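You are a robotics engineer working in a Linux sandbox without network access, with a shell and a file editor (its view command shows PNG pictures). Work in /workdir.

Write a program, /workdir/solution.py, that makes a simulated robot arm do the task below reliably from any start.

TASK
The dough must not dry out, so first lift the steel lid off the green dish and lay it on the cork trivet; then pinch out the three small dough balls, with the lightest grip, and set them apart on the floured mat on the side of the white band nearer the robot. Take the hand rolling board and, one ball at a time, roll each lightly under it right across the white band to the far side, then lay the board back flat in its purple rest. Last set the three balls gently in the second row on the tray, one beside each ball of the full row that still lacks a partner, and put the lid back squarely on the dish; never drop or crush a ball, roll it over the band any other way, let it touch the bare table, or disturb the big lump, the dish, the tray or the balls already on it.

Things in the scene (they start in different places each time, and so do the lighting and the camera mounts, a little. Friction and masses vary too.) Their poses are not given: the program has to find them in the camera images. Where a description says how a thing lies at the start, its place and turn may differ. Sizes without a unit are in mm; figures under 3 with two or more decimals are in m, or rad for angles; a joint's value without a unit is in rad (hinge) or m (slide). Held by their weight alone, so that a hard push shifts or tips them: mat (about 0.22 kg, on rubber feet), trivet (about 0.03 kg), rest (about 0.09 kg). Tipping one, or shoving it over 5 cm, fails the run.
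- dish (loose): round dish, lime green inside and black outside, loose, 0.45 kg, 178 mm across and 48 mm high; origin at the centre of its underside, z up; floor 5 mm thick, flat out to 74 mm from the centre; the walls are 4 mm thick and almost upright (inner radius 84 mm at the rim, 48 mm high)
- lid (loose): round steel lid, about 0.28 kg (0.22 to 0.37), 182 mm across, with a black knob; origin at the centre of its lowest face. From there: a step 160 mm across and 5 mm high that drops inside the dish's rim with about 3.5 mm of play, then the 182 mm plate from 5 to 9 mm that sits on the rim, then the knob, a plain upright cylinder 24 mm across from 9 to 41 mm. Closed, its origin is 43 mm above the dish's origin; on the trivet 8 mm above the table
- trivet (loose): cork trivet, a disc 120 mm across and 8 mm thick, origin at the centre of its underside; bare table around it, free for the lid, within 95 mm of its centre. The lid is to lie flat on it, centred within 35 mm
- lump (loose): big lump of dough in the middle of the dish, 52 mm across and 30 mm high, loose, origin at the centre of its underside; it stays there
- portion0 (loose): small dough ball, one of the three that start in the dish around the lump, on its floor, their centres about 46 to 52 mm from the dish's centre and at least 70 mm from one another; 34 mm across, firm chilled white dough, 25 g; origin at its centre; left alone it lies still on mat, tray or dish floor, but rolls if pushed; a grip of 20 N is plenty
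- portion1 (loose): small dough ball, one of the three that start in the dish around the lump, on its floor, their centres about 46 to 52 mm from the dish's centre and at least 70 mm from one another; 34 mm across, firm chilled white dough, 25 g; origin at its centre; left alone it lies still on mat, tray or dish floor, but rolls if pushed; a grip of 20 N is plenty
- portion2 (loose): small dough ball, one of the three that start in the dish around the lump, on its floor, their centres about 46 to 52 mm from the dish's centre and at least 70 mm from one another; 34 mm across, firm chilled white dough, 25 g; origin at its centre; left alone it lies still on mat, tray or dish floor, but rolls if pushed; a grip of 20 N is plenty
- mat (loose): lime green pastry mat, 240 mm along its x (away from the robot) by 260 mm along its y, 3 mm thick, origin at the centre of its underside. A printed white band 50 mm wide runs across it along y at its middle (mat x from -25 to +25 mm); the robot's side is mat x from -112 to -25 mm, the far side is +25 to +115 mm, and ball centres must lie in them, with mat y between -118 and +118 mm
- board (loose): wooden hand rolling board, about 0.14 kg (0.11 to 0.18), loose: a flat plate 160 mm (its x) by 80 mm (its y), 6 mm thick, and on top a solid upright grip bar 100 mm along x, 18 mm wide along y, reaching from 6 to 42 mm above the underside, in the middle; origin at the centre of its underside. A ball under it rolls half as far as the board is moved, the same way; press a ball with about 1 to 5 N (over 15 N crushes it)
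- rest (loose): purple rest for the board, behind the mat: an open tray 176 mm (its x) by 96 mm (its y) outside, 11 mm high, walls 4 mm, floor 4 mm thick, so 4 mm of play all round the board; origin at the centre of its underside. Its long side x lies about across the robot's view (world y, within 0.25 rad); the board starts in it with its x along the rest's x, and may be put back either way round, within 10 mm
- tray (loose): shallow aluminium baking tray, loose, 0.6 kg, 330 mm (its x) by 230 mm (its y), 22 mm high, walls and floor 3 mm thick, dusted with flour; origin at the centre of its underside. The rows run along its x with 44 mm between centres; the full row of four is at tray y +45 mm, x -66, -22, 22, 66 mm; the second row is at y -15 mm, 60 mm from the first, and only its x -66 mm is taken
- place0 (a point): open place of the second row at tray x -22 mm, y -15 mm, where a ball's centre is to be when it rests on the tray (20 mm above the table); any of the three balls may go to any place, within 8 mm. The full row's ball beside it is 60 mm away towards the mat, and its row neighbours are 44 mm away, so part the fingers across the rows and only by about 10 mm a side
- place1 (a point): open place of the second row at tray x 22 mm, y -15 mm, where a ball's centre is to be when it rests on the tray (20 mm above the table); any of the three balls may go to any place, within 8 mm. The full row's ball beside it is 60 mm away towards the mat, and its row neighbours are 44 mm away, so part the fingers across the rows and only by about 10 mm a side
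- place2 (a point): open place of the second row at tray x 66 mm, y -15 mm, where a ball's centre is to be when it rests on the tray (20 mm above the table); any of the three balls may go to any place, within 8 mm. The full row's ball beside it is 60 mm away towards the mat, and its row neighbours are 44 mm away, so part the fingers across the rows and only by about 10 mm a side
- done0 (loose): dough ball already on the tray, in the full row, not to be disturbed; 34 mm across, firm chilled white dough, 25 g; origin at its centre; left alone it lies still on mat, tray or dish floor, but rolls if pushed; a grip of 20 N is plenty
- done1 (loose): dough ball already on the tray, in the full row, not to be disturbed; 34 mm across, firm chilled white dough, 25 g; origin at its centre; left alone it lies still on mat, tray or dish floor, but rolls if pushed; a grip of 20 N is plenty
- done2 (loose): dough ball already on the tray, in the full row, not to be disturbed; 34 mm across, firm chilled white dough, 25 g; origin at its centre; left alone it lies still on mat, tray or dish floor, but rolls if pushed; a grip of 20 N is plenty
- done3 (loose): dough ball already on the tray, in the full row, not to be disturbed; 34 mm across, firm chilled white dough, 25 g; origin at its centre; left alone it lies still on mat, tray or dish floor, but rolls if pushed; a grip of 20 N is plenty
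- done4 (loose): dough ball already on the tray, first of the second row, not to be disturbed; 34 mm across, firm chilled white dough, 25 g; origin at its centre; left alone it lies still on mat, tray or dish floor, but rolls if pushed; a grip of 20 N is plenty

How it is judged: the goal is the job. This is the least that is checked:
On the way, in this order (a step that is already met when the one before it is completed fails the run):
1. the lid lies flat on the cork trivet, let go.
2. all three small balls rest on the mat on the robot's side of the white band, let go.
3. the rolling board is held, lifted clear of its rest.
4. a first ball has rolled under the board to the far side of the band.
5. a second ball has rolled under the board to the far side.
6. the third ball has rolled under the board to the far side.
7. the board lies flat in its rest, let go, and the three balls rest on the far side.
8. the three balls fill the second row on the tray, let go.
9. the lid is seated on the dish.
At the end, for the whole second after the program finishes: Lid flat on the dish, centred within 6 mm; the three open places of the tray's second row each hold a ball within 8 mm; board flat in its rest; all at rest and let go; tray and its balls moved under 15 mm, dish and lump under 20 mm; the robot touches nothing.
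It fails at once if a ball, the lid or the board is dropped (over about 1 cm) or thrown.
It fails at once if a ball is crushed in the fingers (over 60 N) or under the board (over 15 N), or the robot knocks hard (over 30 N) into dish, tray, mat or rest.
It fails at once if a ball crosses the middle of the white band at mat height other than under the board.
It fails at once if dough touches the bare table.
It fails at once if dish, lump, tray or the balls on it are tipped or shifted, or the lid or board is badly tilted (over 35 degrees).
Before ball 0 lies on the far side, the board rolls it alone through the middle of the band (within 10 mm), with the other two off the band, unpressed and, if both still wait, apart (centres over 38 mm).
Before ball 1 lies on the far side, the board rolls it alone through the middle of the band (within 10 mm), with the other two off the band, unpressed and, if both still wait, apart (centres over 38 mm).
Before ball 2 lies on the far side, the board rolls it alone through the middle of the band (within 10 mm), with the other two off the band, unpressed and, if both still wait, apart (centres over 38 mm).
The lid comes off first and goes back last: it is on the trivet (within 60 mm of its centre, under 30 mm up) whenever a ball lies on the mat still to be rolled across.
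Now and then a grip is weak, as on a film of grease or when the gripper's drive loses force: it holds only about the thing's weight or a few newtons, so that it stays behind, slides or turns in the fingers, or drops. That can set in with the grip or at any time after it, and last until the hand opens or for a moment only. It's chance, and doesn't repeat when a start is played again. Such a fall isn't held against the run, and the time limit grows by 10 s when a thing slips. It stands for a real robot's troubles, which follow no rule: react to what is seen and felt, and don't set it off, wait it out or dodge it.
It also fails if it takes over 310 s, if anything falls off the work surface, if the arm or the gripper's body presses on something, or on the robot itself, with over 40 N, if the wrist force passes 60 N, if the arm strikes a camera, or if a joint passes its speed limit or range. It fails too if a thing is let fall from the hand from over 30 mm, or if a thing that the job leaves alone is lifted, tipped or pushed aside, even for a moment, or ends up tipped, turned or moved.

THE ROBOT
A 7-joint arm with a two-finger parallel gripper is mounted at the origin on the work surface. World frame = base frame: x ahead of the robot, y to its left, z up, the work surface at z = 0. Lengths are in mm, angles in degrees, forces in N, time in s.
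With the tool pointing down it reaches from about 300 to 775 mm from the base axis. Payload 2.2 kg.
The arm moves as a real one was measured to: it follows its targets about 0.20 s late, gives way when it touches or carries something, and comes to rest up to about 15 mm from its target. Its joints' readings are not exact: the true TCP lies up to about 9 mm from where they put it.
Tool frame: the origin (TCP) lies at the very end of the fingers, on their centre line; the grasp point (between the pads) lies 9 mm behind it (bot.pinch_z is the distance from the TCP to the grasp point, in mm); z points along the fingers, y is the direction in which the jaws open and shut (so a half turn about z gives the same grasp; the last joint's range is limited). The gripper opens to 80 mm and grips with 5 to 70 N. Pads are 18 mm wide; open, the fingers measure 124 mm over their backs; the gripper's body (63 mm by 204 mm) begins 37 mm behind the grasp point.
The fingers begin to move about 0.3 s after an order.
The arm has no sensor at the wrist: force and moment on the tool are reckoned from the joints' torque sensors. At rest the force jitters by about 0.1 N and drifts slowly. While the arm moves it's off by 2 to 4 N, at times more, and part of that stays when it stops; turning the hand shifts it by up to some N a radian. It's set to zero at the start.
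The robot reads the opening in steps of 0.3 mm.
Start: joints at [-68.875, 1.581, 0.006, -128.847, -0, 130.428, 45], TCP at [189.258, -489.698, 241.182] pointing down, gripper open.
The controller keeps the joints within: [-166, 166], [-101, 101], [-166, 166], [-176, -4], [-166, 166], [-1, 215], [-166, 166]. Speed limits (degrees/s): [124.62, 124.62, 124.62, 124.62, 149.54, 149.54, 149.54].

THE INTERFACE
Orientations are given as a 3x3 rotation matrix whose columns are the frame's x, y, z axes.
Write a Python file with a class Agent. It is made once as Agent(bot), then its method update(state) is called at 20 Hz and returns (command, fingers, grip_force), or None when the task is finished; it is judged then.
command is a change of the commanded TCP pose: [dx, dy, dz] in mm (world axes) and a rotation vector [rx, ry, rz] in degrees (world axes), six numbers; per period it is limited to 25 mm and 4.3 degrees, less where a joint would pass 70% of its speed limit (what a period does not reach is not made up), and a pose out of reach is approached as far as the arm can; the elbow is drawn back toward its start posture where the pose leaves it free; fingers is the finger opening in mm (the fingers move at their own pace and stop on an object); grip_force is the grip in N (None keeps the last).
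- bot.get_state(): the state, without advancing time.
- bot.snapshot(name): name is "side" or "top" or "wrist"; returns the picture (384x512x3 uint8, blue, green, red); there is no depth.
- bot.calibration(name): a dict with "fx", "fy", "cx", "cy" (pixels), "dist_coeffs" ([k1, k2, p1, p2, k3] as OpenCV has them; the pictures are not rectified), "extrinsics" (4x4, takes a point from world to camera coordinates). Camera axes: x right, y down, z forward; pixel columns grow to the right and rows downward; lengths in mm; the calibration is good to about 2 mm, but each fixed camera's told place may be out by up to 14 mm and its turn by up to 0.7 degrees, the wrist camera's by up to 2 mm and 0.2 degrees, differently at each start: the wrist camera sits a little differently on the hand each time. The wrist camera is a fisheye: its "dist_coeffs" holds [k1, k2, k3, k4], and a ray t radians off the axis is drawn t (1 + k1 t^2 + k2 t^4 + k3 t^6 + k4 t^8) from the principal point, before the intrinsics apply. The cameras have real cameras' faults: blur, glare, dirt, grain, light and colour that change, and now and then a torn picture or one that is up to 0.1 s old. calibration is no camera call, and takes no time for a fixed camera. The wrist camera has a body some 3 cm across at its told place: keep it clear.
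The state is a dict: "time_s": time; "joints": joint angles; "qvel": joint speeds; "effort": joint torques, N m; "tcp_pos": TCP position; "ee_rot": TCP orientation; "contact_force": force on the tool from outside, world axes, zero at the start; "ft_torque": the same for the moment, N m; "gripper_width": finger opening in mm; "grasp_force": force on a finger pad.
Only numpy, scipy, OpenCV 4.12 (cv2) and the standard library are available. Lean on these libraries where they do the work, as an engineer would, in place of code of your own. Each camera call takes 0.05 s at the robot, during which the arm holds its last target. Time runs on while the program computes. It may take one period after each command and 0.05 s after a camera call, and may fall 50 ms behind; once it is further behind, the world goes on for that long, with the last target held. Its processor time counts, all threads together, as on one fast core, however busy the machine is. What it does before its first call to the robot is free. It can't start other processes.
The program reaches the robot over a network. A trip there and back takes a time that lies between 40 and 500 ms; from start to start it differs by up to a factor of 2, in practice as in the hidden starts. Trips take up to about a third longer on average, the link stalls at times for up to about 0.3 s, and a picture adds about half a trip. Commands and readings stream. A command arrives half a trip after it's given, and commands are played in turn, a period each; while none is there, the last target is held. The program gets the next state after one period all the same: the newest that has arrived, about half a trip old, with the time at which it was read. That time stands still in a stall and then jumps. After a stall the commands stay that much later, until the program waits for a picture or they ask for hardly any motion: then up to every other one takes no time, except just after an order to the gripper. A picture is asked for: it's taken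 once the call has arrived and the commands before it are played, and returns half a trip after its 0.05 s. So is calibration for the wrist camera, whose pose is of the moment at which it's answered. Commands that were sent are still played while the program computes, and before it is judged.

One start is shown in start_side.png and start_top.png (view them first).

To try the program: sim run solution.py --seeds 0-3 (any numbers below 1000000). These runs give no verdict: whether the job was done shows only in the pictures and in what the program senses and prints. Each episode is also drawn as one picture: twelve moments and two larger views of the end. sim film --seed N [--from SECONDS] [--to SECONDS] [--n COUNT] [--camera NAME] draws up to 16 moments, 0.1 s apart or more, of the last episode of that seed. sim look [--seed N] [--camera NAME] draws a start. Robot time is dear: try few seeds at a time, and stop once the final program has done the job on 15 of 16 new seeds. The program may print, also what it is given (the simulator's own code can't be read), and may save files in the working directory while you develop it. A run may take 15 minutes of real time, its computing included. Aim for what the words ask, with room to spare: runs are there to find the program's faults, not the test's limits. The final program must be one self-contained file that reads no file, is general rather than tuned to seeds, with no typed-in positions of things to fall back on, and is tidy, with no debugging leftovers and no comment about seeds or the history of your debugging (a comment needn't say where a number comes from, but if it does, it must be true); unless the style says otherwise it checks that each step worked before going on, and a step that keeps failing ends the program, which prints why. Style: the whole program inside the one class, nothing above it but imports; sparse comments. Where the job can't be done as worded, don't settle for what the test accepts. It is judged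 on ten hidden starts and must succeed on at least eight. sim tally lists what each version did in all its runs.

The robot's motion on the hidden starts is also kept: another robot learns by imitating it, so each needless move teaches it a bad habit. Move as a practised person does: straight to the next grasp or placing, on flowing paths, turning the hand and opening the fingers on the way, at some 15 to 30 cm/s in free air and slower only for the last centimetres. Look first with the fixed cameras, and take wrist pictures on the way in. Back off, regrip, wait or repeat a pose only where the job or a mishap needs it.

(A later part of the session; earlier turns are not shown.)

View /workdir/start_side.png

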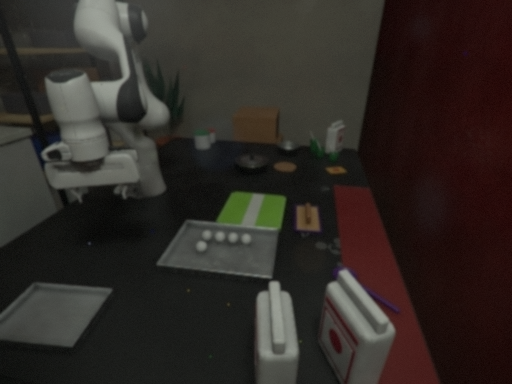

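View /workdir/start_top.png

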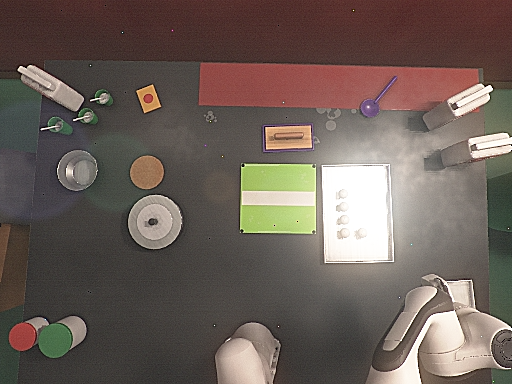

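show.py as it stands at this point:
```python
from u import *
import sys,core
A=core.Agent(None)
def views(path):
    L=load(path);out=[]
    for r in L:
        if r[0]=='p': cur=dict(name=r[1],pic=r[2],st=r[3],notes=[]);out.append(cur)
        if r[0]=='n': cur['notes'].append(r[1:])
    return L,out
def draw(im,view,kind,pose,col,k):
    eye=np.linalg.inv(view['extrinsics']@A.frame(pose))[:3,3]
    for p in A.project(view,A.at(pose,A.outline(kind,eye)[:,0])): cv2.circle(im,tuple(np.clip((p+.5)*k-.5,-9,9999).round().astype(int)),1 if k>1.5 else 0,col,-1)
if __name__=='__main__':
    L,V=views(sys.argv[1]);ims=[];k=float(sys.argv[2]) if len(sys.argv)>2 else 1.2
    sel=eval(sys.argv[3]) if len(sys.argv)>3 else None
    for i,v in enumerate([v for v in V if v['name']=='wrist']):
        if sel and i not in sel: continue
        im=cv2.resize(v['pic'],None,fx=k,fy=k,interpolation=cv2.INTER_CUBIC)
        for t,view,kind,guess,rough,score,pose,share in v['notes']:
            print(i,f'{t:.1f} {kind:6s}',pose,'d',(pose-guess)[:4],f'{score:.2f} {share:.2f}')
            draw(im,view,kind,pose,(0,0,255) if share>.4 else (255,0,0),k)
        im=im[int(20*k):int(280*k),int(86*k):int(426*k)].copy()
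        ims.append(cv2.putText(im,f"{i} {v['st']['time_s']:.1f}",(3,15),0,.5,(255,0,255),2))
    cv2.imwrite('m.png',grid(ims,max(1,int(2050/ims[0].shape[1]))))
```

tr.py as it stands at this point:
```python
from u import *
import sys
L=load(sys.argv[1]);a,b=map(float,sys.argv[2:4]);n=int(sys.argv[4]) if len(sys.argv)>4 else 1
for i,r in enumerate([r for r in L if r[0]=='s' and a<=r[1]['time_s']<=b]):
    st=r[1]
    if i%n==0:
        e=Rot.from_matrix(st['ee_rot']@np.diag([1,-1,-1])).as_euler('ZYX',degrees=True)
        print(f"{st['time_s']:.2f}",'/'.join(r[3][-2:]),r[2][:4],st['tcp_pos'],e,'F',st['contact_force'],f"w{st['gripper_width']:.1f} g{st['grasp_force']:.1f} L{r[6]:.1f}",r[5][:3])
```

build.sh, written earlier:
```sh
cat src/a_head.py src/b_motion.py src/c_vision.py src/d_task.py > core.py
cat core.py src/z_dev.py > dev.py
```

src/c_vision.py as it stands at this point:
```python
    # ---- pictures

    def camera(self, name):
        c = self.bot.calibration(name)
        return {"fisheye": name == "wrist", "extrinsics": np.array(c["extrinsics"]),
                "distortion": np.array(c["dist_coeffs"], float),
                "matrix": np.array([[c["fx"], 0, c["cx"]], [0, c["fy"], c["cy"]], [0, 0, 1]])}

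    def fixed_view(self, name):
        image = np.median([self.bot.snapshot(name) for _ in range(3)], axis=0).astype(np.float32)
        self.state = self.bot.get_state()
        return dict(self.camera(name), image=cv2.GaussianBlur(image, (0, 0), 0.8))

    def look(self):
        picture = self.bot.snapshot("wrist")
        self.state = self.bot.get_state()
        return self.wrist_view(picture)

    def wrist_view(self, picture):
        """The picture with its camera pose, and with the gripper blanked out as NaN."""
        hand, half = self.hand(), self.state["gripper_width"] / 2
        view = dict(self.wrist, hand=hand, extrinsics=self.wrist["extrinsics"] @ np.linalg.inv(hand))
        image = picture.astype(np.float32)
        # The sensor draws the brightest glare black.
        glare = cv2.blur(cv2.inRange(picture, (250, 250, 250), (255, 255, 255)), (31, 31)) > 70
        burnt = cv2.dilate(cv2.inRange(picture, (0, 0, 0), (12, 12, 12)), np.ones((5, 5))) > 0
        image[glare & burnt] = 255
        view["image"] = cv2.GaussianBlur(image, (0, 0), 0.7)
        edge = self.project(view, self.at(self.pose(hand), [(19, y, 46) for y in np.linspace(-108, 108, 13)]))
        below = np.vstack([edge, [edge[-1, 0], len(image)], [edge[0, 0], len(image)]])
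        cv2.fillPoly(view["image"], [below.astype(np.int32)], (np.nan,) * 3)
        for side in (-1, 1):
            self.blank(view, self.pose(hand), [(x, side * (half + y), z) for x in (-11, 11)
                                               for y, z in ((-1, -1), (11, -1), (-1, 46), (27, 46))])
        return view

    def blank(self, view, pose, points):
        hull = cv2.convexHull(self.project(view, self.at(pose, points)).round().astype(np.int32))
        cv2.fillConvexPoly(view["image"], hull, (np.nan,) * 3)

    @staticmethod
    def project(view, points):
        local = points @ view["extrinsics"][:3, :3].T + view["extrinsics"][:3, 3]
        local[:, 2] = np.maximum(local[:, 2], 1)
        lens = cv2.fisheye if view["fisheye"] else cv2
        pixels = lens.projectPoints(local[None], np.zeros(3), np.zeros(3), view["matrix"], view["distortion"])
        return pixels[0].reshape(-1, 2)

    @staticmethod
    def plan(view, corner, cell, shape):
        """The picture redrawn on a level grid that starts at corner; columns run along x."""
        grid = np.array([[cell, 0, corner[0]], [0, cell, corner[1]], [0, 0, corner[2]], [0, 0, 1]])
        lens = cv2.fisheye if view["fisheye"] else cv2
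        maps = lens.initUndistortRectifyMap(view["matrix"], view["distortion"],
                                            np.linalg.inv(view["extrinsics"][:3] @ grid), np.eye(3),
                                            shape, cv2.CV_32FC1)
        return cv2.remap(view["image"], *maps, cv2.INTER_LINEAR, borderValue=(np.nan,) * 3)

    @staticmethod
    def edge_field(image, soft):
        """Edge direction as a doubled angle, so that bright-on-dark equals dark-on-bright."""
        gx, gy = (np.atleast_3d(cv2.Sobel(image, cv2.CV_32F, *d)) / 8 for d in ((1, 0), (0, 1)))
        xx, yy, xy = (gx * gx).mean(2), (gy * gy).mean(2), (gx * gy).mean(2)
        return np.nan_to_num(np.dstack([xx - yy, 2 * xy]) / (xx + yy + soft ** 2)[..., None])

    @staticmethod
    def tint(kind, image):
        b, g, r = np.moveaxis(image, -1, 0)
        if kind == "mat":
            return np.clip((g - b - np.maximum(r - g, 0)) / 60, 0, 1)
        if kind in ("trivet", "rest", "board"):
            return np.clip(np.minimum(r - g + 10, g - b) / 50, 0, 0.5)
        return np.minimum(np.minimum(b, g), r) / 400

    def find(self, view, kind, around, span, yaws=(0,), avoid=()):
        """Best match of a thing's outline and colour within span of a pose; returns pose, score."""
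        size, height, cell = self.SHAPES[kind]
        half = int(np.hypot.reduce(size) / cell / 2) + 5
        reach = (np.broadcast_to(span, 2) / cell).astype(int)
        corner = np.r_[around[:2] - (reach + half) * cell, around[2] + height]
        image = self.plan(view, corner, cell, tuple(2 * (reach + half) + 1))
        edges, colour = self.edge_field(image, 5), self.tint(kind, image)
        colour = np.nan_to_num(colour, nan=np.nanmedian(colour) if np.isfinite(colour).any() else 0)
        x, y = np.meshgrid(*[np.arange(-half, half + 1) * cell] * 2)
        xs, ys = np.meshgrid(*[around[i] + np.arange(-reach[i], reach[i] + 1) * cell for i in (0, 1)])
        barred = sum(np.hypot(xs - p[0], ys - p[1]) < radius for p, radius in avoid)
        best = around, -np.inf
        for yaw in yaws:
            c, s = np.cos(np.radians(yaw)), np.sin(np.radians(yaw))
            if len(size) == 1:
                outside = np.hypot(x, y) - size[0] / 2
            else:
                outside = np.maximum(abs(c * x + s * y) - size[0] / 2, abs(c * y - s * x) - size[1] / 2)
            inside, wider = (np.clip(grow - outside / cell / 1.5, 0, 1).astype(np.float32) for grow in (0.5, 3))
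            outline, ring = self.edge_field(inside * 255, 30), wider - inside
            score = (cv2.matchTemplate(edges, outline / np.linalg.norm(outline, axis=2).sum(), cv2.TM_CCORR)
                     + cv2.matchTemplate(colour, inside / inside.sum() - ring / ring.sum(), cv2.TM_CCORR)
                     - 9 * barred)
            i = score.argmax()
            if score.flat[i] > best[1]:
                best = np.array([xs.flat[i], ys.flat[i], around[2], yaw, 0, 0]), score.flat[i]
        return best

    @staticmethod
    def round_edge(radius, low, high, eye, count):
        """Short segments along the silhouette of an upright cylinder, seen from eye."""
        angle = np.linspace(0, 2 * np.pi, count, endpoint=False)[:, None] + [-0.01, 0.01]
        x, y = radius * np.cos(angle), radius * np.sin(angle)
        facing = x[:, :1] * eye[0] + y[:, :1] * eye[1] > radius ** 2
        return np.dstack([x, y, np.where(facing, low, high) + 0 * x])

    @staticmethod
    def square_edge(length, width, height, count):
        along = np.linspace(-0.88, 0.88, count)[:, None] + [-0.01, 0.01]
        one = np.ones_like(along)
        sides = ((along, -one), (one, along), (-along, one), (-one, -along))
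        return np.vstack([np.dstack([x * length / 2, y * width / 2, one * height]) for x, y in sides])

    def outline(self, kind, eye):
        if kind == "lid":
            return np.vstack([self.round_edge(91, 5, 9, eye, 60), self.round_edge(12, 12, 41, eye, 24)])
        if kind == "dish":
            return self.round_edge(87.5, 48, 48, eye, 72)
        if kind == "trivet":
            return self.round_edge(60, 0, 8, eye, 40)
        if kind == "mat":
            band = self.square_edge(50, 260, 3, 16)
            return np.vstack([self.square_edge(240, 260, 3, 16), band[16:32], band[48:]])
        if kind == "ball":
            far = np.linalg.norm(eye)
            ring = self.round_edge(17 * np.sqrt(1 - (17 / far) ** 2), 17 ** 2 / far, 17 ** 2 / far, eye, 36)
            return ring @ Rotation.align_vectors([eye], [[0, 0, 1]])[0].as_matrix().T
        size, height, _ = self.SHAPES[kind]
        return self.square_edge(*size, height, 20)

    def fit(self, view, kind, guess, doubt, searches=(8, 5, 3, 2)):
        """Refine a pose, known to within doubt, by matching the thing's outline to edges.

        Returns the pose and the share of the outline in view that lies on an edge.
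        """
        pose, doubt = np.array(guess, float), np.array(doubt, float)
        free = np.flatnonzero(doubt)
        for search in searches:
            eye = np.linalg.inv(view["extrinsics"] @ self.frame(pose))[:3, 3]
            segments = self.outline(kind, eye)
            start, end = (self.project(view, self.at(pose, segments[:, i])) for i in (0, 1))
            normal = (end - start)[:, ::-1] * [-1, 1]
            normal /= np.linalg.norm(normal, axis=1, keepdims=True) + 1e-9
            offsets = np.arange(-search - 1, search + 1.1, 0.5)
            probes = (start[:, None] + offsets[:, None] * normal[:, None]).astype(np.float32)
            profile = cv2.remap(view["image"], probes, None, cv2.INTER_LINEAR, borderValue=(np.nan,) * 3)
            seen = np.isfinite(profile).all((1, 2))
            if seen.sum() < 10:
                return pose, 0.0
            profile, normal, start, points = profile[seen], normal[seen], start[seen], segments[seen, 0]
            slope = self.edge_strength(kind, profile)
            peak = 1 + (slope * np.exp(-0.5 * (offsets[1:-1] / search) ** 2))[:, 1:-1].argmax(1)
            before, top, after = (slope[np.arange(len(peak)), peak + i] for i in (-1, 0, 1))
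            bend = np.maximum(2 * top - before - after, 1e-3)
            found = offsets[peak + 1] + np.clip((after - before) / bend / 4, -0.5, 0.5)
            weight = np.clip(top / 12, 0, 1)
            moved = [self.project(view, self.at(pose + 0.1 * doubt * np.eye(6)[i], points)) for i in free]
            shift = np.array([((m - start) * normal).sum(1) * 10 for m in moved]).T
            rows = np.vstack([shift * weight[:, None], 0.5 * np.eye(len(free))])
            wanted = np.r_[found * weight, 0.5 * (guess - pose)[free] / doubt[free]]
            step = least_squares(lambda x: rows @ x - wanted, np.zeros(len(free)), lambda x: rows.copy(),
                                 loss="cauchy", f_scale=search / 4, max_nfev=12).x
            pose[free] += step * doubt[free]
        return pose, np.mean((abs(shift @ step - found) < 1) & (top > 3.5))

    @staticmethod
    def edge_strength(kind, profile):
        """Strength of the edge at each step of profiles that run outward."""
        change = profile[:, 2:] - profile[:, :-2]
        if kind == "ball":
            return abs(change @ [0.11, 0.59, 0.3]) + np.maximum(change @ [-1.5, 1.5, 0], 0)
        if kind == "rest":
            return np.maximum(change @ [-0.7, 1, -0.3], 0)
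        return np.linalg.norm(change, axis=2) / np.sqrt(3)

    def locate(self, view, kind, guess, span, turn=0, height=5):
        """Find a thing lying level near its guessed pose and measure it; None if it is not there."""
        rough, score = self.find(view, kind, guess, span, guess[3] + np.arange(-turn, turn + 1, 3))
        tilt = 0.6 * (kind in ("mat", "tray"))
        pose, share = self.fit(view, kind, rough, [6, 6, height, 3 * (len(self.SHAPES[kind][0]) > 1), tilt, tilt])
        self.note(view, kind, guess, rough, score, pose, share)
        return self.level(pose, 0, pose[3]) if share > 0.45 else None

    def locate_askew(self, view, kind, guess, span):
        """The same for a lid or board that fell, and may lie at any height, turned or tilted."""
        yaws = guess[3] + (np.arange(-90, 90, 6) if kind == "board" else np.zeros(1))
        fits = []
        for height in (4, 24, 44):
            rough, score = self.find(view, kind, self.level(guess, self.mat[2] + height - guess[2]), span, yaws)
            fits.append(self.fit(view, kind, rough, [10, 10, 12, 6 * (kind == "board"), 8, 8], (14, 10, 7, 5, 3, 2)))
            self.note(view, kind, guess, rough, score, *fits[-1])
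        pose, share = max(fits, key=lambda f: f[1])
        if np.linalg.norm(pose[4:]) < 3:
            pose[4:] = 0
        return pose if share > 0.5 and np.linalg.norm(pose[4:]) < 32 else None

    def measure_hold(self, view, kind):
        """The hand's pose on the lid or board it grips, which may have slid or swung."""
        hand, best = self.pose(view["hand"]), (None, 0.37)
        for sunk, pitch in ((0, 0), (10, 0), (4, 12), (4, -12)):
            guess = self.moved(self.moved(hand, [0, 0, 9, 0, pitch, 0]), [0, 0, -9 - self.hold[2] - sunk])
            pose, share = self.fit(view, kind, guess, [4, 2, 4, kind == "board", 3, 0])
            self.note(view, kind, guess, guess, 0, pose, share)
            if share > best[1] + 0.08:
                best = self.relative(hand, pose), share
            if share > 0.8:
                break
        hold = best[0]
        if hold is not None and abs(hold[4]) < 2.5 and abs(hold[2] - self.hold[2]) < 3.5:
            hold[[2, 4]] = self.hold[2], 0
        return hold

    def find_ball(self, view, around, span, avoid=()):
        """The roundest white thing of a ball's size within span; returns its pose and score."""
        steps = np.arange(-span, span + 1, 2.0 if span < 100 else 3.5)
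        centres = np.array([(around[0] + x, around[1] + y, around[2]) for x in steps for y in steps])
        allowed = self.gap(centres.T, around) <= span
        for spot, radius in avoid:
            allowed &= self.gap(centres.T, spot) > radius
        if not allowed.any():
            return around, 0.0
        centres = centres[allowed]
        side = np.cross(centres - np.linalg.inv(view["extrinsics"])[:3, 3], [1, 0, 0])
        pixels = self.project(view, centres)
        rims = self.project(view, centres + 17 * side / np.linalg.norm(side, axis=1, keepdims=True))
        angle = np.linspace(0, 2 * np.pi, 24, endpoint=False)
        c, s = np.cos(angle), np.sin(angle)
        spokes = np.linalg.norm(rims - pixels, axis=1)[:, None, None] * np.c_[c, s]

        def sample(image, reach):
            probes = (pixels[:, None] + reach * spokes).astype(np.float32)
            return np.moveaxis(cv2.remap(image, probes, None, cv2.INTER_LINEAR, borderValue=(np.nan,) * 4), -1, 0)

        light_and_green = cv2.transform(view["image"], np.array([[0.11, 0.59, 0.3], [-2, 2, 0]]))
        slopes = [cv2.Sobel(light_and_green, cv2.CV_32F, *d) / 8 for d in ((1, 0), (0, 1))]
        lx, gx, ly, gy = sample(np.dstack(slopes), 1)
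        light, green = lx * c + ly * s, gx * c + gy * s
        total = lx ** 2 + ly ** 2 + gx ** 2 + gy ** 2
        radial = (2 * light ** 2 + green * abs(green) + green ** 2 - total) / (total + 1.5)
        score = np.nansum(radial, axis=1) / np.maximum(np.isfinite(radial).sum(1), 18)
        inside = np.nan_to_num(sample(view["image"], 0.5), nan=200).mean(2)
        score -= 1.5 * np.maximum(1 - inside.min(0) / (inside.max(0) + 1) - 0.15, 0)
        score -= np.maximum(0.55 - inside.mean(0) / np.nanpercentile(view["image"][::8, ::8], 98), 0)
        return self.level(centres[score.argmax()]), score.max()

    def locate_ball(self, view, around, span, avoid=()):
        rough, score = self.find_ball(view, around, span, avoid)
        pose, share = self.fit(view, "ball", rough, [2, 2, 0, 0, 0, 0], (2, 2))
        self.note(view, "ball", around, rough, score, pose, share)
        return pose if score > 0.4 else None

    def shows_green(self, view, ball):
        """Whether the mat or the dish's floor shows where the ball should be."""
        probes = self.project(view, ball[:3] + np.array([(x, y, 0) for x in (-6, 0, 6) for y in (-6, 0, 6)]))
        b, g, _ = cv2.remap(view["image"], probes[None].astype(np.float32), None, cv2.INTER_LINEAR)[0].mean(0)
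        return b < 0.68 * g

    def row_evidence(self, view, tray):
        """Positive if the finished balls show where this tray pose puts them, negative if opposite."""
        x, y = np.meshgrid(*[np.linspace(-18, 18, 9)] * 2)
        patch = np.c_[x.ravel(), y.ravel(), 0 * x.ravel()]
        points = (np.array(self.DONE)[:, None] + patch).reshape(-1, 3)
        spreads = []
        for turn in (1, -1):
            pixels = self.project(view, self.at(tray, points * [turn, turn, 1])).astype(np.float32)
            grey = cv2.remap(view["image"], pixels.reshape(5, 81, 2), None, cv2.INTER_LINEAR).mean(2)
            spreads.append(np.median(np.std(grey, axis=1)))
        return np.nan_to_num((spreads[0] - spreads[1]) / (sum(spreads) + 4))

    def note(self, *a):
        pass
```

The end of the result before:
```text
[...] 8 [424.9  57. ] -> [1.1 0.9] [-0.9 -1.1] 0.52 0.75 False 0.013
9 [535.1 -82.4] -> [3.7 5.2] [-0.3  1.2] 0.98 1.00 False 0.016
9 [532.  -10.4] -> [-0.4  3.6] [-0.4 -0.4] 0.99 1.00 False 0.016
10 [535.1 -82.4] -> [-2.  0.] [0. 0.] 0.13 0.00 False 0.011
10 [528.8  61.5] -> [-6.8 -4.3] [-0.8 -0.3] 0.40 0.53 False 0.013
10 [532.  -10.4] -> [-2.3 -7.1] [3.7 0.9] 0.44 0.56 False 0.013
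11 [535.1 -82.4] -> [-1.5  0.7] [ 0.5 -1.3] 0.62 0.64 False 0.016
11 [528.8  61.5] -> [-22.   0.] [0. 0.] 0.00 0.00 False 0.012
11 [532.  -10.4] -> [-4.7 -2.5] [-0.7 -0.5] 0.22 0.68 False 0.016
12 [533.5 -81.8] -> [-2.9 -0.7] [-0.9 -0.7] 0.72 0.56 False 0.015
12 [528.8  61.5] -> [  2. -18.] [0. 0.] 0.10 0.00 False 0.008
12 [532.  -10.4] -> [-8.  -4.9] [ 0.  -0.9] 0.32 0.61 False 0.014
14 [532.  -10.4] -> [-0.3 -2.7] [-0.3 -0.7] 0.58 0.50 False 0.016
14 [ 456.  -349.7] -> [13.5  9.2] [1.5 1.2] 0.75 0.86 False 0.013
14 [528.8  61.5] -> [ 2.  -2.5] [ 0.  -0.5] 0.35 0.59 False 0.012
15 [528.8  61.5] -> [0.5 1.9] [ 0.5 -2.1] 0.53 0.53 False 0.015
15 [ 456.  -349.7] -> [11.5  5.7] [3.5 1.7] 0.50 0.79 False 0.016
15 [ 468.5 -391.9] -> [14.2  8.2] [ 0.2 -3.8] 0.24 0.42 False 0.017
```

```bash
cd /workdir; sed -i 's/return pose if score > 0.4 else None/return pose if score > 0.35 and share > 0.4 else None/' src/c_vision.py; sh build.sh; time sim run dev.py --seeds 1-3 | tee last.txt
```

```text
seed 1: ran (90.8 s, 0.38 s of it while the program computed)
  peaks (forces smoothed over 0.04 s; joint_speed as a share of its limit): {'wrist_N': 4.48, 'joint_speed': 0.55}
  printed:
    LOG d/r16809924.pkl
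    [458.   62.    0.   -2.3   0.    0. ] [685.8  49.3   0.   93.    0.    0. ] [604. 376.   0.   0.   0.   0.] [ 479.1 -334.1    0.    -5.8    0.     0. ] [391. 309.  43.   0.   0.   0.] 0.49379057 []
    weak grip, taking it afresh
    touch 1.6422917032878175
    touch -4.425807623888007
    touch -4.070409823289857
    touch -4.182602746539503
    hold [-3.3 -1.  13.7  0.2  0.  -0. ] 13.699698411246304
    touch -0.6201013021963249
    hold [-2.9 -0.7 13.7  0.   0.  -0. ] 13.699698411246304
    touch -0.6204845189092154
    hold [-3.  -0.6 13.7 -0.   0.   0. ] 13.699698411246304
    touch -0.45638821444242694
    hold [-3.2 -1.3 13.7  0.1  0.  -0. ] 13.699698411246304
    seat -0.9
    votes 0.9508841 0.0
    touch -0.8615238963399605
    touch -0.5104998646111216
    weak grip, taking it afresh
    touch 1.2091383301349552
    tray [-19.6 -11.8]
    tray [ 68.3 -10.5]
    tray [ 22.8 -11.2]
    ~~~~~~~~~~~~^^^^^^^^^^^^^^^^^^^^^^^^^^^^^^^^^^^^^^^^^^^^^^^^^^^^^^^^^^^^^^^^^^^^^^^^^^^^^^^
      File "/workdir/dev.py", line 119, in nearest_yaw
        return options[np.argmin(abs(options - near))]
                       ~~~~~~~~~^^^^^^^^^^^^^^^^^^^^^
        return _wrapfunc(a, 'argmin', axis=axis, out=out, **kwds)
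        return bound(*args, **kwds)
    ValueError: attempt to get argmin of an empty sequence
seed 2: ran (89.78 s, 0.5 s of it while the program computed)
  peaks (forces smoothed over 0.04 s; joint_speed as a share of its limit): {'wrist_N': 4.26, 'joint_speed': 0.52}
  printed:
    LOG d/r16810342.pkl
    [ 483.7 -110.5    0.    -2.8    0.     0. ] [ 693.4 -149.1    0.    96.     0.     0. ] [596. 356.   0.   0.   0.   0.] [ 469.1 -403.1    0.    12.1    0.     0. ] [391. 270.  43.   0.   0.   0.] 0.7103386 []
    touch 1.6923341340716895
    touch -5.275458442358337
    touch 0.30514802770554894
    touch -0.10654048760526003
    hold [-3.2  0.2 13.9 -0.2  0.   0. ] 13.850543359286151
    touch 2.7388530778323243
    hold [-3.4  0.2 13.9 -0.3  0.   0. ] 13.850543359286151
    touch 2.5373756785670665
    hold [-3.3  0.2 13.9 -0.3  0.   0. ] 13.850543359286151
    touch 2.5192623315501947
    hold [-2.9  0.5 13.9 -0.3  0.   0. ] 13.850543359286151
    seat 2.7
    votes 1.3488426 0.0
    touch -0.6759719623376998
    weak grip, taking it afresh
    touch 1.2936146257285994
    touch -1.1390895385424695
    tray [ 22.8 -15.1]
    tray [-20.5 -15.8]
    tray [ 66.4 -14.9]
    ~~~~~~~~~~~~^^^^^^^^^^^^^^^^^^^^^^^^^^^^^^^^^^^^^^^^^^^^^^^^^^^^^^^^^^^^^^^^^^^^^^^^^^^^^^^
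      File "/workdir/dev.py", line 119, in nearest_yaw
        return options[np.argmin(abs(options - near))]
                       ~~~~~~~~~^^^^^^^^^^^^^^^^^^^^^
        return _wrapfunc(a, 'argmin', axis=axis, out=out, **kwds)
        return bound(*args, **kwds)
    ValueError: attempt to get argmin of an empty sequence
seed 3: ran (88.02 s, 0.63 s of it while the program computed)
  peaks (forces smoothed over 0.04 s; joint_speed as a share of its limit): {'wrist_N': 3.83, 'joint_speed': 0.55}
  printed:
    LOG d/r16810013.pkl
    [485.2 -20.8   0.   -3.2   0.    0. ] [709.9 -46.2   0.   96.    0.    0. ] [640. 308.   0.   0.   0.   0.] [ 562.4 -374.4    0.    40.8    0.     0. ] [370. 255.  43.   0.   0.   0.] 0.817567 []
    touch 1.5940474675281244
    touch -0.008449552800540161
    touch 0.500762787063092
    touch 0.4090873924920473
    hold [-2.1  0.2 13.7  0.1  0.  -0. ] 13.679473857341607
    touch -0.2020538279329145
    hold [-2.2  0.2 13.7 -0.   0.   0. ] 13.679473857341607
    touch -0.20158325019649226
    hold [-2.3  0.2 13.7  0.1  0.  -0. ] 13.679473857341607
    touch -0.1214084349497071
    hold [-2.3  0.3 13.7 -0.1  0.   0. ] 13.679473857341607
    seat -1.2
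    votes 1.246524 0.0
    touch -4.740098786509797
    touch -0.04013533065608854
    touch -0.3989073532728078
    tray [ 74.1 -12.7]
    tray [ 25.  -15.4]
    tray [-20.2 -15.1]
    ~~~~~~~~~~~~^^^^^^^^^^^^^^^^^^^^^^^^^^^^^^^^^^^^^^^^^^^^^^^^^^^^^^^^^^^^^^^^^^^^^^^^^^^^^^^
      File "/workdir/dev.py", line 119, in nearest_yaw
        return options[np.argmin(abs(options - near))]
                       ~~~~~~~~~^^^^^^^^^^^^^^^^^^^^^
        return _wrapfunc(a, 'argmin', axis=axis, out=out, **kwds)
        return bound(*args, **kwds)
    ValueError: attempt to get argmin of an empty sequence
seed 1 drawn, picture: /workdir/pics/film_8_1.png
seed 2 drawn, picture: /workdir/pics/film_8_2.png
seed 3 drawn, picture: /workdir/pics/film_8_3.png
3 run

real	1m48.915s
user	0m0.025s
sys	0m0.011s
```

```bash
cd /workdir; python3 show.py d/r16810013.pkl 1.2; python3 tr.py d/r16810013.pkl 60 86 1 | grep -E "touch_down|release" | awk 'NR%2' | cut -c1-150 | awk '{print}' | head -90
```

View /workdir/m.png

```text
0 4.5 lid    [377.5 263.8  44.8  14.6   0.    0. ] d [7.5 8.8 1.8 0. ] 0.79 0.93
0 4.5 trivet [656.5 322.9   1.9   0.    0.    0. ] d [9.1 6.1 0.1 0. ] 1.20 1.00
1 12.3 dish   [378.1 264.6   5.5   0.    0.    0. ] d [0.7 0.8 3.8 0. ] 0.67 1.00
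1 12.3 ball   [377.7 215.5  27.5   0.    0.    0. ] d [ -0.4 -49.1   0.    0. ] 0.98 0.71
1 12.3 ball   [336.5 288.5  27.5   0.    0.    0. ] d [-41.7  23.9   0.    0. ] 0.96 0.81
1 12.3 ball   [418.3 289.8  27.5   0.    0.    0. ] d [40.2 25.2  0.   0. ] 0.92 0.78
1 12.3 lid    [657.7 331.7  14.3  14.6   0.    0. ] d [1.2 8.8 4.4 0. ] 0.84 0.94
2 16.9 mat    [489.4 -12.4   3.7  -2.   -0.3  -0.5] d [-3.3 -0.5  1.9  1.2] 1.15 0.98
2 16.9 tray   [ 570.2 -372.2    4.7   42.2   -0.2   -1.2] d [ 0.3 -6.7  3.   1.4] 0.75 0.99
3 21.3 ball   [337.3 288.   27.5   0.    0.    0. ] d [ 0.8 -0.5  0.   0. ] 0.97 0.94
4 28.8 ball   [376.2 216.8  27.5   0.    0.    0. ] d [-1.5  1.3  0.   0. ] 0.96 0.89
5 35.6 board  [719.2 -37.5  10.7  94.8   0.    0. ] d [ 1.8 -0.2  4.9 -1.2] 0.99 0.89
5 35.6 rest   [717.9 -38.7   8.2  95.5   0.    0. ] d [-1.3 -1.2  1.5  0.7] 0.81 1.00
6 39.6 board  [383.2 -79.3  61.4 177.8   0.5   0.3] d [-1.8  0.2 -2.  -0.1] 0.00 1.00
6 39.6 ball   [459.   76.8  23.7   0.    0.    0. ] d [15.  15.6  0.   0. ] 0.32 0.56
6 39.6 ball   [435.1 -10.6  23.7   0.    0.    0. ] d [-6.3  0.1  0.   0. ] 0.27 0.76
7 45.7 board  [386.2  -8.7  59.7 178.3   0.4   0.2] d [-2.1  0.3 -2.7  0. ] 0.00 0.93
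7 45.7 ball   [459.1  75.9  23.7   0.    0.    0. ] d [15.1 14.7  0.   0. ] 0.17 0.24
7 45.7 ball   [520.4 -86.4  23.7   0.    0.    0. ] d [-22.   0.   0.   0.] 0.00 0.00
8 51.7 board  [388.9  63.5  59.8 178.3   1.1   0.1] d [-2.   0.2 -1.9 -0.1] 0.00 0.98
8 51.7 ball   [522.9 -14.4  23.7   0.    0.    0. ] d [-22.   0.   0.   0.] 0.00 0.00
8 51.7 ball   [520.4 -86.4  23.7   0.    0.    0. ] d [-22.   0.   0.   0.] 0.00 0.00
9 58.0 board  [716.6 -36.5  47.8  96.1   1.4  -0.2] d [ 0.1  2.  -2.3  0.1] 0.00 1.00
9 58.0 ball   [546.8  52.6  23.7   0.    0.    0. ] d [-0.5 -4.9  0.   0. ] 0.76 0.89
9 58.0 ball   [537.4 -17.7  23.7   0.    0.    0. ] d [-7.4 -3.3  0.   0. ] 0.80 0.81
9 58.0 ball   [535.9 -90.9  23.7   0.    0.    0. ] d [-6.5 -4.5  0.   0. ] 0.67 0.61
10 61.9 ball   [540.5 -86.   23.7   0.    0.    0. ] d [-2.   0.3  0.   0. ] 0.97 0.92
11 65.8 tray   [ 563.3 -368.     4.4   41.9    1.    -0.5] d [-6.5 -2.5  2.6  1. ] 0.59 0.94
12 70.6 ball   [541.8 -15.5  23.7   0.    0.    0. ] d [-3.  -1.1  0.   0. ] 0.94 0.86
13 78.9 ball   [548.5  54.8  23.7   0.    0.    0. ] d [ 1.2 -2.7  0.   0. ] 0.97 0.81
14 86.6 tray   [ 561.2 -370.4    3.4   41.7    1.2   -0.3] d [-2.2 -2.4 -1.  -0.2] 0.64 1.00
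14 86.6 ball   [ 624.9 -330.6   23.4    0.     0.     0. ] d [4.5 7.1 0.  0.2] 0.85 0.72
14 86.6 ball   [ 590.  -365.3   23.4    0.     0.     0. ] d [2.4 1.7 0.  0.2] 0.93 0.89
14 86.6 ball   [ 556.1 -395.1   23.4    0.     0.     0. ] d [1.4 1.1 0.  0.2] 0.97 1.00
14 86.6 ball   [ 493.9 -380.7   23.4    0.     0.     0. ] d [12.  0.  0.  0.] 0.12 0.00
14 86.6 ball   [ 513.  -350.6   23.4    0.     0.     0. ] d [-1.8  0.8  0.   0. ] 0.97 1.00
14 86.6 ball   [ 546.2 -321.6   23.4    0.     0.     0. ] d [-1.4  0.6  0.   0. ] 0.79 0.86
14 86.6 ball   [ 580.6 -293.1   23.4    0.     0.     0. ] d [ 0.1 -0.2  0.   0. ] 0.67 0.89
14 86.6 ball   [ 518.9 -426.1   23.4    0.     0.     0. ] d [-2.9 -0.6  0.   0. ] 0.99 1.00
60.01 return_board/release [717.8 -41.   23.6  95.4] [718.2 -40.8  24. ] [95.5  0.  -0.1] F [-2.3 -2.  -1. ] w32.6 g0.0 L0.0 [ 0.1 -0.4  2.5]
65.85 set_down/touch_down [ 562.5 -391.5   66.6   40.8] [ 562.1 -391.8   66.2] [40.6 -0.2 -0.1] F [-1.3 -0.8 -1.5] w33.4 g5.0 L0.2 [-0.1  0.5  2.4]
65.95 set_down/touch_down [ 560.  -392.5   61.9   40.8] [ 563.  -391.1   66.5] [40.6 -0.3 -0.1] F [-0.8 -1.  -1.7] w33.4 g5.0 L0.2 [-0.1  0.5  2.4]
66.05 set_down/touch_down [ 557.5 -393.6   50.7   40.8] [ 563.2 -390.9   66.6] [40.7 -0.3 -0.1] F [-1.2 -1.  -1.7] w33.4 g5.0 L0.2 [-0.1  0.5  2.4]
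66.15 set_down/touch_down [ 557.  -393.8   37.6   40.8] [ 562.7 -391.2   66.1] [40.6 -0.4 -0. ] F [-0.9 -0.9 -1.2] w33.4 g5.0 L0.2 [-0.1  0.5  2.4]
66.25 set_down/touch_down [ 557.  -393.8   27.5   40.8] [ 561.  -392.    62.5] [40.5 -0.4 -0. ] F [-1.7 -0.5 -0.6] w33.4 g5.0 L0.2 [-0.2  0.5  2.4]
66.35 set_down/touch_down [ 557.  -393.8   23.5   40.8] [ 559.2 -393.1   53.8] [40.5 -0.5 -0. ] F [-1.6 -0.4 -0.1] w33.4 g5.0 L0.2 [-0.3  0.5  2.4]
66.45 set_down/touch_down [ 557.  -393.8   21.5   40.8] [ 557.5 -393.3   41.3] [40.5 -0.6  0.1] F [-1.  -0.3 -0.6] w33.4 g5.0 L0.2 [-0.3  0.4  2.4]
66.55 set_down/touch_down [ 557.  -393.8   19.8   40.8] [ 556.3 -392.5   29.4] [40.5 -0.6  0.2] F [-1.4 -0.3 -1. ] w33.4 g5.0 L0.2 [-0.3  0.3  2.4]
66.65 set_down/touch_down [ 557.  -393.8   18.4   40.8] [ 555.9 -391.8   21.8] [40.5 -0.5  0.3] F [-2.4 -0.5 -0.7] w33.4 g5.0 L0.2 [-0.1  0.1  2.5]
66.75 set_down/touch_down [ 557.  -393.8   17.    40.8] [ 556.3 -391.7   18.7] [40.7 -0.5  0.2] F [-3.  -0.7 -0.4] w33.4 g5.0 L0.2 [-0.1 -0.3  2.8]
66.85 set_down/touch_down [ 557.  -393.8   15.6   40.8] [ 556.8 -392.1   18.2] [40.8 -0.4  0.1] F [-2.7 -0.7 -0.7] w33.4 g5.0 L0.2 [-0.1 -0.4  2.8]
66.95 set_down/touch_down [ 557.  -393.8   14.2   40.8] [ 557.1 -392.8   18.3] [41.  -0.2  0. ] F [-2.6 -0.5 -0.7] w33.4 g5.0 L0.2 [-0.1 -0.4  2.8]
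67.05 set_down/touch_down [ 557.  -393.8   12.8   40.8] [ 557.2 -393.3   18. ] [41.1 -0.2 -0. ] F [-2.6 -0.5 -0.7] w33.4 g5.0 L0.2 [-0.1 -0.4  2.8]
67.15 set_down/touch_down [ 557.  -393.8   11.4   40.8] [ 557.1 -393.4   17.1] [41.2 -0.1 -0. ] F [-2.5 -0.6 -0.8] w33.4 g5.0 L0.2 [-0.1 -0.4  2.8]
67.25 set_down/touch_down [ 557.  -393.8   10.    40.8] [ 557.  -393.4   15.7] [41.2 -0.2 -0. ] F [-2.2 -0.6 -0.2] w33.4 g5.0 L0.2 [-0.1 -0.4  2.8]
67.35 set_down/touch_down [ 557.  -393.8    8.6   40.8] [ 557.1 -393.5   14.5] [41.3 -0.2 -0. ] F [-2.3 -0.8  0.2] w33.4 g5.0 L0.2 [-0.1 -0.4  2.8]
67.45 set_down/touch_down [ 557.  -393.8    7.2   40.8] [ 557.1 -393.5   13.4] [41.3 -0.2 -0. ] F [-2.4 -1.1 -0.2] w33.4 g5.0 L0.2 [-0.1 -0.4  2.8]
67.55 set_down/touch_down [ 557.  -393.8    5.8   40.8] [ 557.2 -393.5   12.3] [41.3 -0.3 -0. ] F [-2.5 -0.7  0. ] w33.4 g5.0 L0.2 [-0.1 -0.4  2.8]
67.65 set_down/release [ 557.  -393.8   10.7   40.8] [ 557.2 -393.5   11. ] [41.4 -0.3 -0. ] F [-2.5 -1.   0.2] w33.4 g5.0 L0.0 [-0.1 -0.4  2.8]
67.75 set_down/release [ 557.  -393.8   10.7   40.8] [ 557.1 -393.4    9.7] [41.4 -0.4  0. ] F [-2.2 -1.2 -0.7] w33.4 g5.0 L0.0 [-0.1 -0.4  2.8]
67.85 set_down/release [ 557.  -393.8   10.7   40.8] [ 556.9 -393.4    9.6] [41.4 -0.3  0. ] F [-2.4 -1.2 -0.9] w33.4 g5.0 L0.0 [-0.1 -0.4  2.8]
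67.95 set_down/release [ 557.  -393.8   10.7   40.8] [ 556.9 -393.4    9.6] [41.5 -0.3  0. ] F [-2.4 -1.1 -0.9] w33.4 g5.0 L0.0 [-0.1 -0.4  2.8]
68.05 set_down/release [ 557.  -393.8   10.7   40.8] [ 556.9 -393.3    9.6] [41.5 -0.3  0. ] F [-2.4 -0.9 -0.7] w38.9 g0.0 L0.0 [-0.1 -0.5  2.8]
74.24 set_down/touch_down [ 589.7 -364.4   69.3   41.9] [ 584.7 -342.6   74.6] [42.   0.3 -0.3] F [-0.7 -1.2 -1.4] w33.4 g5.0 L0.2 [-0.4 -0.5  2.3]
74.34 set_down/touch_down [ 589.7 -364.5   65.2   41.9] [ 585.3 -358.4   72.7] [42.   0.3 -0.3] F [-0.8 -2.5 -0.6] w33.4 g5.0 L0.2 [-0.3 -0.5  2.2]
74.44 set_down/touch_down [ 589.7 -364.5   55.    41.9] [ 585.3 -366.9   70.4] [41.9  0.3 -0.3] F [-1.1 -1.6 -1.2] w33.4 g5.0 L0.2 [ 0.1 -0.3  2.1]
74.54 set_down/touch_down [ 589.7 -364.5   42.6   41.9] [ 586.1 -369.4   68.3] [42.   0.3 -0.3] F [-1.8 -1.4 -0.3] w33.4 g5.0 L0.2 [0.7 0.6 2.1]
74.64 set_down/touch_down [ 589.7 -364.5   31.1   41.9] [ 587.5 -369.    64.5] [42.   0.3 -0.3] F [-1.2 -1.5  0.5] w33.4 g5.0 L0.2 [1.  1.4 2.2]
74.74 set_down/touch_down [ 589.7 -364.5   24.9   41.9] [ 588.7 -368.    56.9] [42.1  0.2 -0.3] F [-1.3 -2.1  0.7] w33.4 g5.0 L0.2 [1.  1.7 2.2]
74.84 set_down/touch_down [ 589.7 -364.5   22.5   41.9] [ 589.2 -366.5   45.4] [42.2  0.1 -0.2] F [-1.8 -0.9  0.6] w33.4 g5.0 L0.2 [1.  1.7 2.2]
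74.94 set_down/touch_down [ 589.7 -364.5   20.6   41.9] [ 588.8 -365.    33.2] [42.3  0.1 -0. ] F [-1.9 -1.6 -1.1] w33.4 g5.0 L0.2 [1.  1.7 2.2]
75.04 set_down/touch_down [ 589.7 -364.5   19.1   41.9] [ 588.2 -364.1   24.1] [42.3  0.1  0.1] F [-2.2 -1.5 -1.4] w33.4 g5.0 L0.2 [1.2 1.7 2.2]
75.14 set_down/touch_down [ 589.7 -364.5   17.7   41.9] [ 588.1 -364.    19.6] [42.3  0.1  0.1] F [-1.7 -1.5 -1.7] w33.4 g5.0 L0.2 [1.4 1.6 2.4]
75.24 set_down/touch_down [ 589.7 -364.5   16.3   41.9] [ 588.6 -364.3   18.3] [42.3  0.1  0. ] F [-1.5 -1.4 -1.4] w33.4 g5.0 L0.2 [1.5 1.6 2.6]
75.34 set_down/touch_down [ 589.7 -364.5   14.9   41.9] [ 589.2 -364.6   18.2] [42.3  0.1 -0. ] F [-1.6 -1.3 -1.1] w33.4 g5.0 L0.2 [1.5 1.6 2.6]
75.44 set_down/touch_down [ 589.7 -364.5   13.5   41.9] [ 589.5 -364.8   18.2] [42.3  0.1 -0.1] F [-1.5 -1.2 -1. ] w33.4 g5.0 L0.2 [1.5 1.6 2.6]
75.54 set_down/touch_down [ 589.7 -364.5   12.1   41.9] [ 589.6 -364.8   17.5] [42.3  0.1 -0.1] F [-1.9 -1.3 -1.1] w33.4 g5.0 L0.2 [1.5 1.6 2.6]
75.64 set_down/touch_down [ 589.7 -364.5   10.7   41.9] [ 589.7 -364.7   16.3] [42.3  0.1 -0.1] F [-2.9 -0.6  2.7] w33.4 g5.0 L0.2 [1.5 1.6 2.6]
75.74 set_down/release [ 589.7 -364.5   15.4   41.9] [ 590.1 -364.8   16.4] [42.3  0.1 -0.1] F [-2.4 -1.   0.4] w33.4 g5.0 L0.0 [1.5 1.6 2.6]
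75.84 set_down/release [ 589.7 -364.5   15.4   41.9] [ 590.4 -364.8   16.3] [42.3  0.  -0.1] F [-2.7 -1.1  1.4] w33.4 g5.0 L0.0 [1.5 1.6 2.6]
75.94 set_down/release [ 589.7 -364.5   15.4   41.9] [ 590.5 -364.8   16.4] [42.3  0.  -0.1] F [-2.4 -1.6 -0. ] w33.4 g5.0 L0.0 [1.5 1.6 2.6]
76.04 set_down/release [ 589.7 -364.5   15.4   41.9] [ 590.4 -364.8   16.4] [42.3  0.  -0.1] F [-2.4 -1.7 -0.3] w33.4 g5.0 L0.0 [1.5 1.6 2.6]
76.14 set_down/release [ 589.7 -364.5   15.4   41.9] [ 590.5 -364.8   16.4] [42.3  0.  -0.1] F [-2.  -1.5 -1.2] w35.2 g0.0 L0.0 [1.4 1.6 2.6]
82.63 set_down/touch_down [ 622.3 -334.4   69.5   41.9] [ 615.1 -302.5   75.2] [42.   0.2 -0.2] F [-1.9 -2.  -1.3] w33.4 g5.0 L0.2 [-0.3 -0.4  2.3]
82.73 set_down/touch_down [ 622.5 -335.1   68.1   41.9] [ 617.3 -321.9   73.8] [42.   0.2 -0.2] F [-2.5 -1.8 -1.2] w33.4 g5.0 L0.2 [-0.2 -0.3  2.3]
82.83 set_down/touch_down [ 622.5 -335.1   60.7   41.9] [ 618.  -334.3   71.5] [41.9  0.2 -0.2] F [-1.5 -1.4 -0.9] w33.4 g5.0 L0.2 [ 0.1 -0.3  2.2]
82.93 set_down/touch_down [ 622.5 -335.1   48.9   41.9] [ 618.5 -339.6   69.3] [41.9  0.2 -0.3] F [-1.7 -1.2 -1.2] w33.4 g5.0 L0.2 [0.6 0.3 2.1]
83.03 set_down/touch_down [ 622.5 -335.1   36.4   41.9] [ 619.7 -340.    66.7] [42.   0.2 -0.3] F [-2.3 -0.4 -0.9] w33.4 g5.0 L0.2 [1.1 1.3 2.1]
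83.13 set_down/touch_down [ 622.5 -335.1   27.3   41.9] [ 621.2 -339.1   61.3] [42.1  0.1 -0.2] F [-1.7 -0.4 -0.6] w33.4 g5.0 L0.2 [1.1 1.8 2.1]
83.17 set_down/touch_down [ 622.5 -335.1   23.5   41.9] [ 621.6 -338.7   58.5] [42.1  0.1 -0.2] F [-1.5 -0.7 -0.7] w33.4 g5.0 L0.2 [1.1 1.9 2.1]
83.33 set_down/touch_down [ 622.5 -335.1   21.5   41.9] [ 622.  -336.3   39.2] [42.2  0.  -0.1] F [-1.3 -0.6 -1. ] w33.4 g5.0 L0.2 [1.1 1.9 2.1]
83.43 set_down/touch_down [ 622.5 -335.1   19.8   41.9] [ 621.5 -335.3   28.9] [42.3  0.1  0. ] F [-1.3 -1.3 -1.9] w33.4 g5.0 L0.2 [1.2 1.9 2.1]
83.53 set_down/touch_down [ 622.5 -335.1   18.4   41.9] [ 621.4 -335.2   23.4] [42.3  0.1  0.1] F [-1.4 -0.8 -2.2] w33.4 g5.0 L0.2 [1.3 1.9 2.1]
83.63 set_down/touch_down [ 622.5 -335.1   17.    41.9] [ 621.6 -335.1   21.2] [42.3  0.1  0. ] F [-1.7 -0.4 -2.1] w33.4 g5.0 L0.2 [1.4 1.9 2.1]
83.73 set_down/touch_down [ 622.5 -335.1   15.6   41.9] [ 621.9 -335.2   20.5] [42.3  0.  -0. ] F [-1.5 -0.4 -1.7] w33.4 g5.0 L0.2 [1.4 1.9 2.1]
83.83 set_down/touch_down [ 622.5 -335.1   14.2   41.9] [ 622.1 -335.3   19.9] [42.3  0.  -0. ] F [-2.  -0.6 -1.7] w33.4 g5.0 L0.2 [1.4 1.9 2.1]
83.89 set_down/touch_down [ 622.5 -335.1   12.8   41.9] [ 622.2 -335.3   19.4] [42.3  0.  -0. ] F [-2.  -0.6 -1.6] w33.4 g5.0 L0.2 [1.4 1.9 2.1]
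83.89 set_down/touch_down [ 622.5 -335.1   11.4   41.9] [ 622.2 -335.3   19.4] [42.3  0.  -0. ] F [-2.  -0.6 -1.6] w33.4 g5.0 L0.2 [1.4 1.9 2.1]
84.13 set_down/touch_down [ 622.5 -335.1   10.    41.9] [ 622.1 -335.3   16.1] [42.1  0.  -0. ] F [-1.5 -0.1 -0.5] w33.4 g5.0 L0.2 [1.4 1.9 2.1]
84.23 set_down/release [ 622.5 -335.1   15.    41.9] [ 622.6 -335.4   16.2] [42.   0.  -0.1] F [-1.6 -0.2 -1.1] w33.4 g5.0 L0.0 [1.4 1.9 2.1]
84.33 set_down/release [ 622.5 -335.1   15.    41.9] [ 622.7 -335.4   16. ] [42.   0.  -0.1] F [-1.8  0.1  0.5] w33.4 g5.0 L0.0 [1.4 1.9 2.1]
84.43 set_down/release [ 622.5 -335.1   15.    41.9] [ 622.9 -335.4   16. ] [41.9  0.  -0.1] F [-2.1  0.2  1.1] w33.4 g5.0 L0.0 [1.4 1.9 2.1]
84.53 set_down/release [ 622.5 -335.1   15.    41.9] [ 623.1 -335.4   15.9] [41.9 -0.  -0.1] F [-1.8 -0.2  1.7] w33.4 g5.0 L0.0 [1.4 1.9 2.1]
84.63 set_down/release [ 622.5 -335.1   15.    41.9] [ 623.1 -335.4   16.1] [41.9 -0.  -0.1] F [-1.7 -0.3  0.2] w33.4 g5.0 L0.0 [1.4 1.9 2.1]
84.73 set_down/release [ 622.5 -335.1   15.    41.9] [ 623.1 -335.4   16.1] [41.9 -0.  -0.1] F [-1.7 -0.4  0.1] w33.4 g5.0 L0.0 [1.3 1.9 2.1]
84.83 set_down/release [ 622.5 -335.1   15.    41.9] [ 623.  -335.2   16. ] [41.9 -0.  -0.1] F [-1.5 -0.2 -0.7] w38.3 g0.0 L0.0 [1.3 1.9 2.1]
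```

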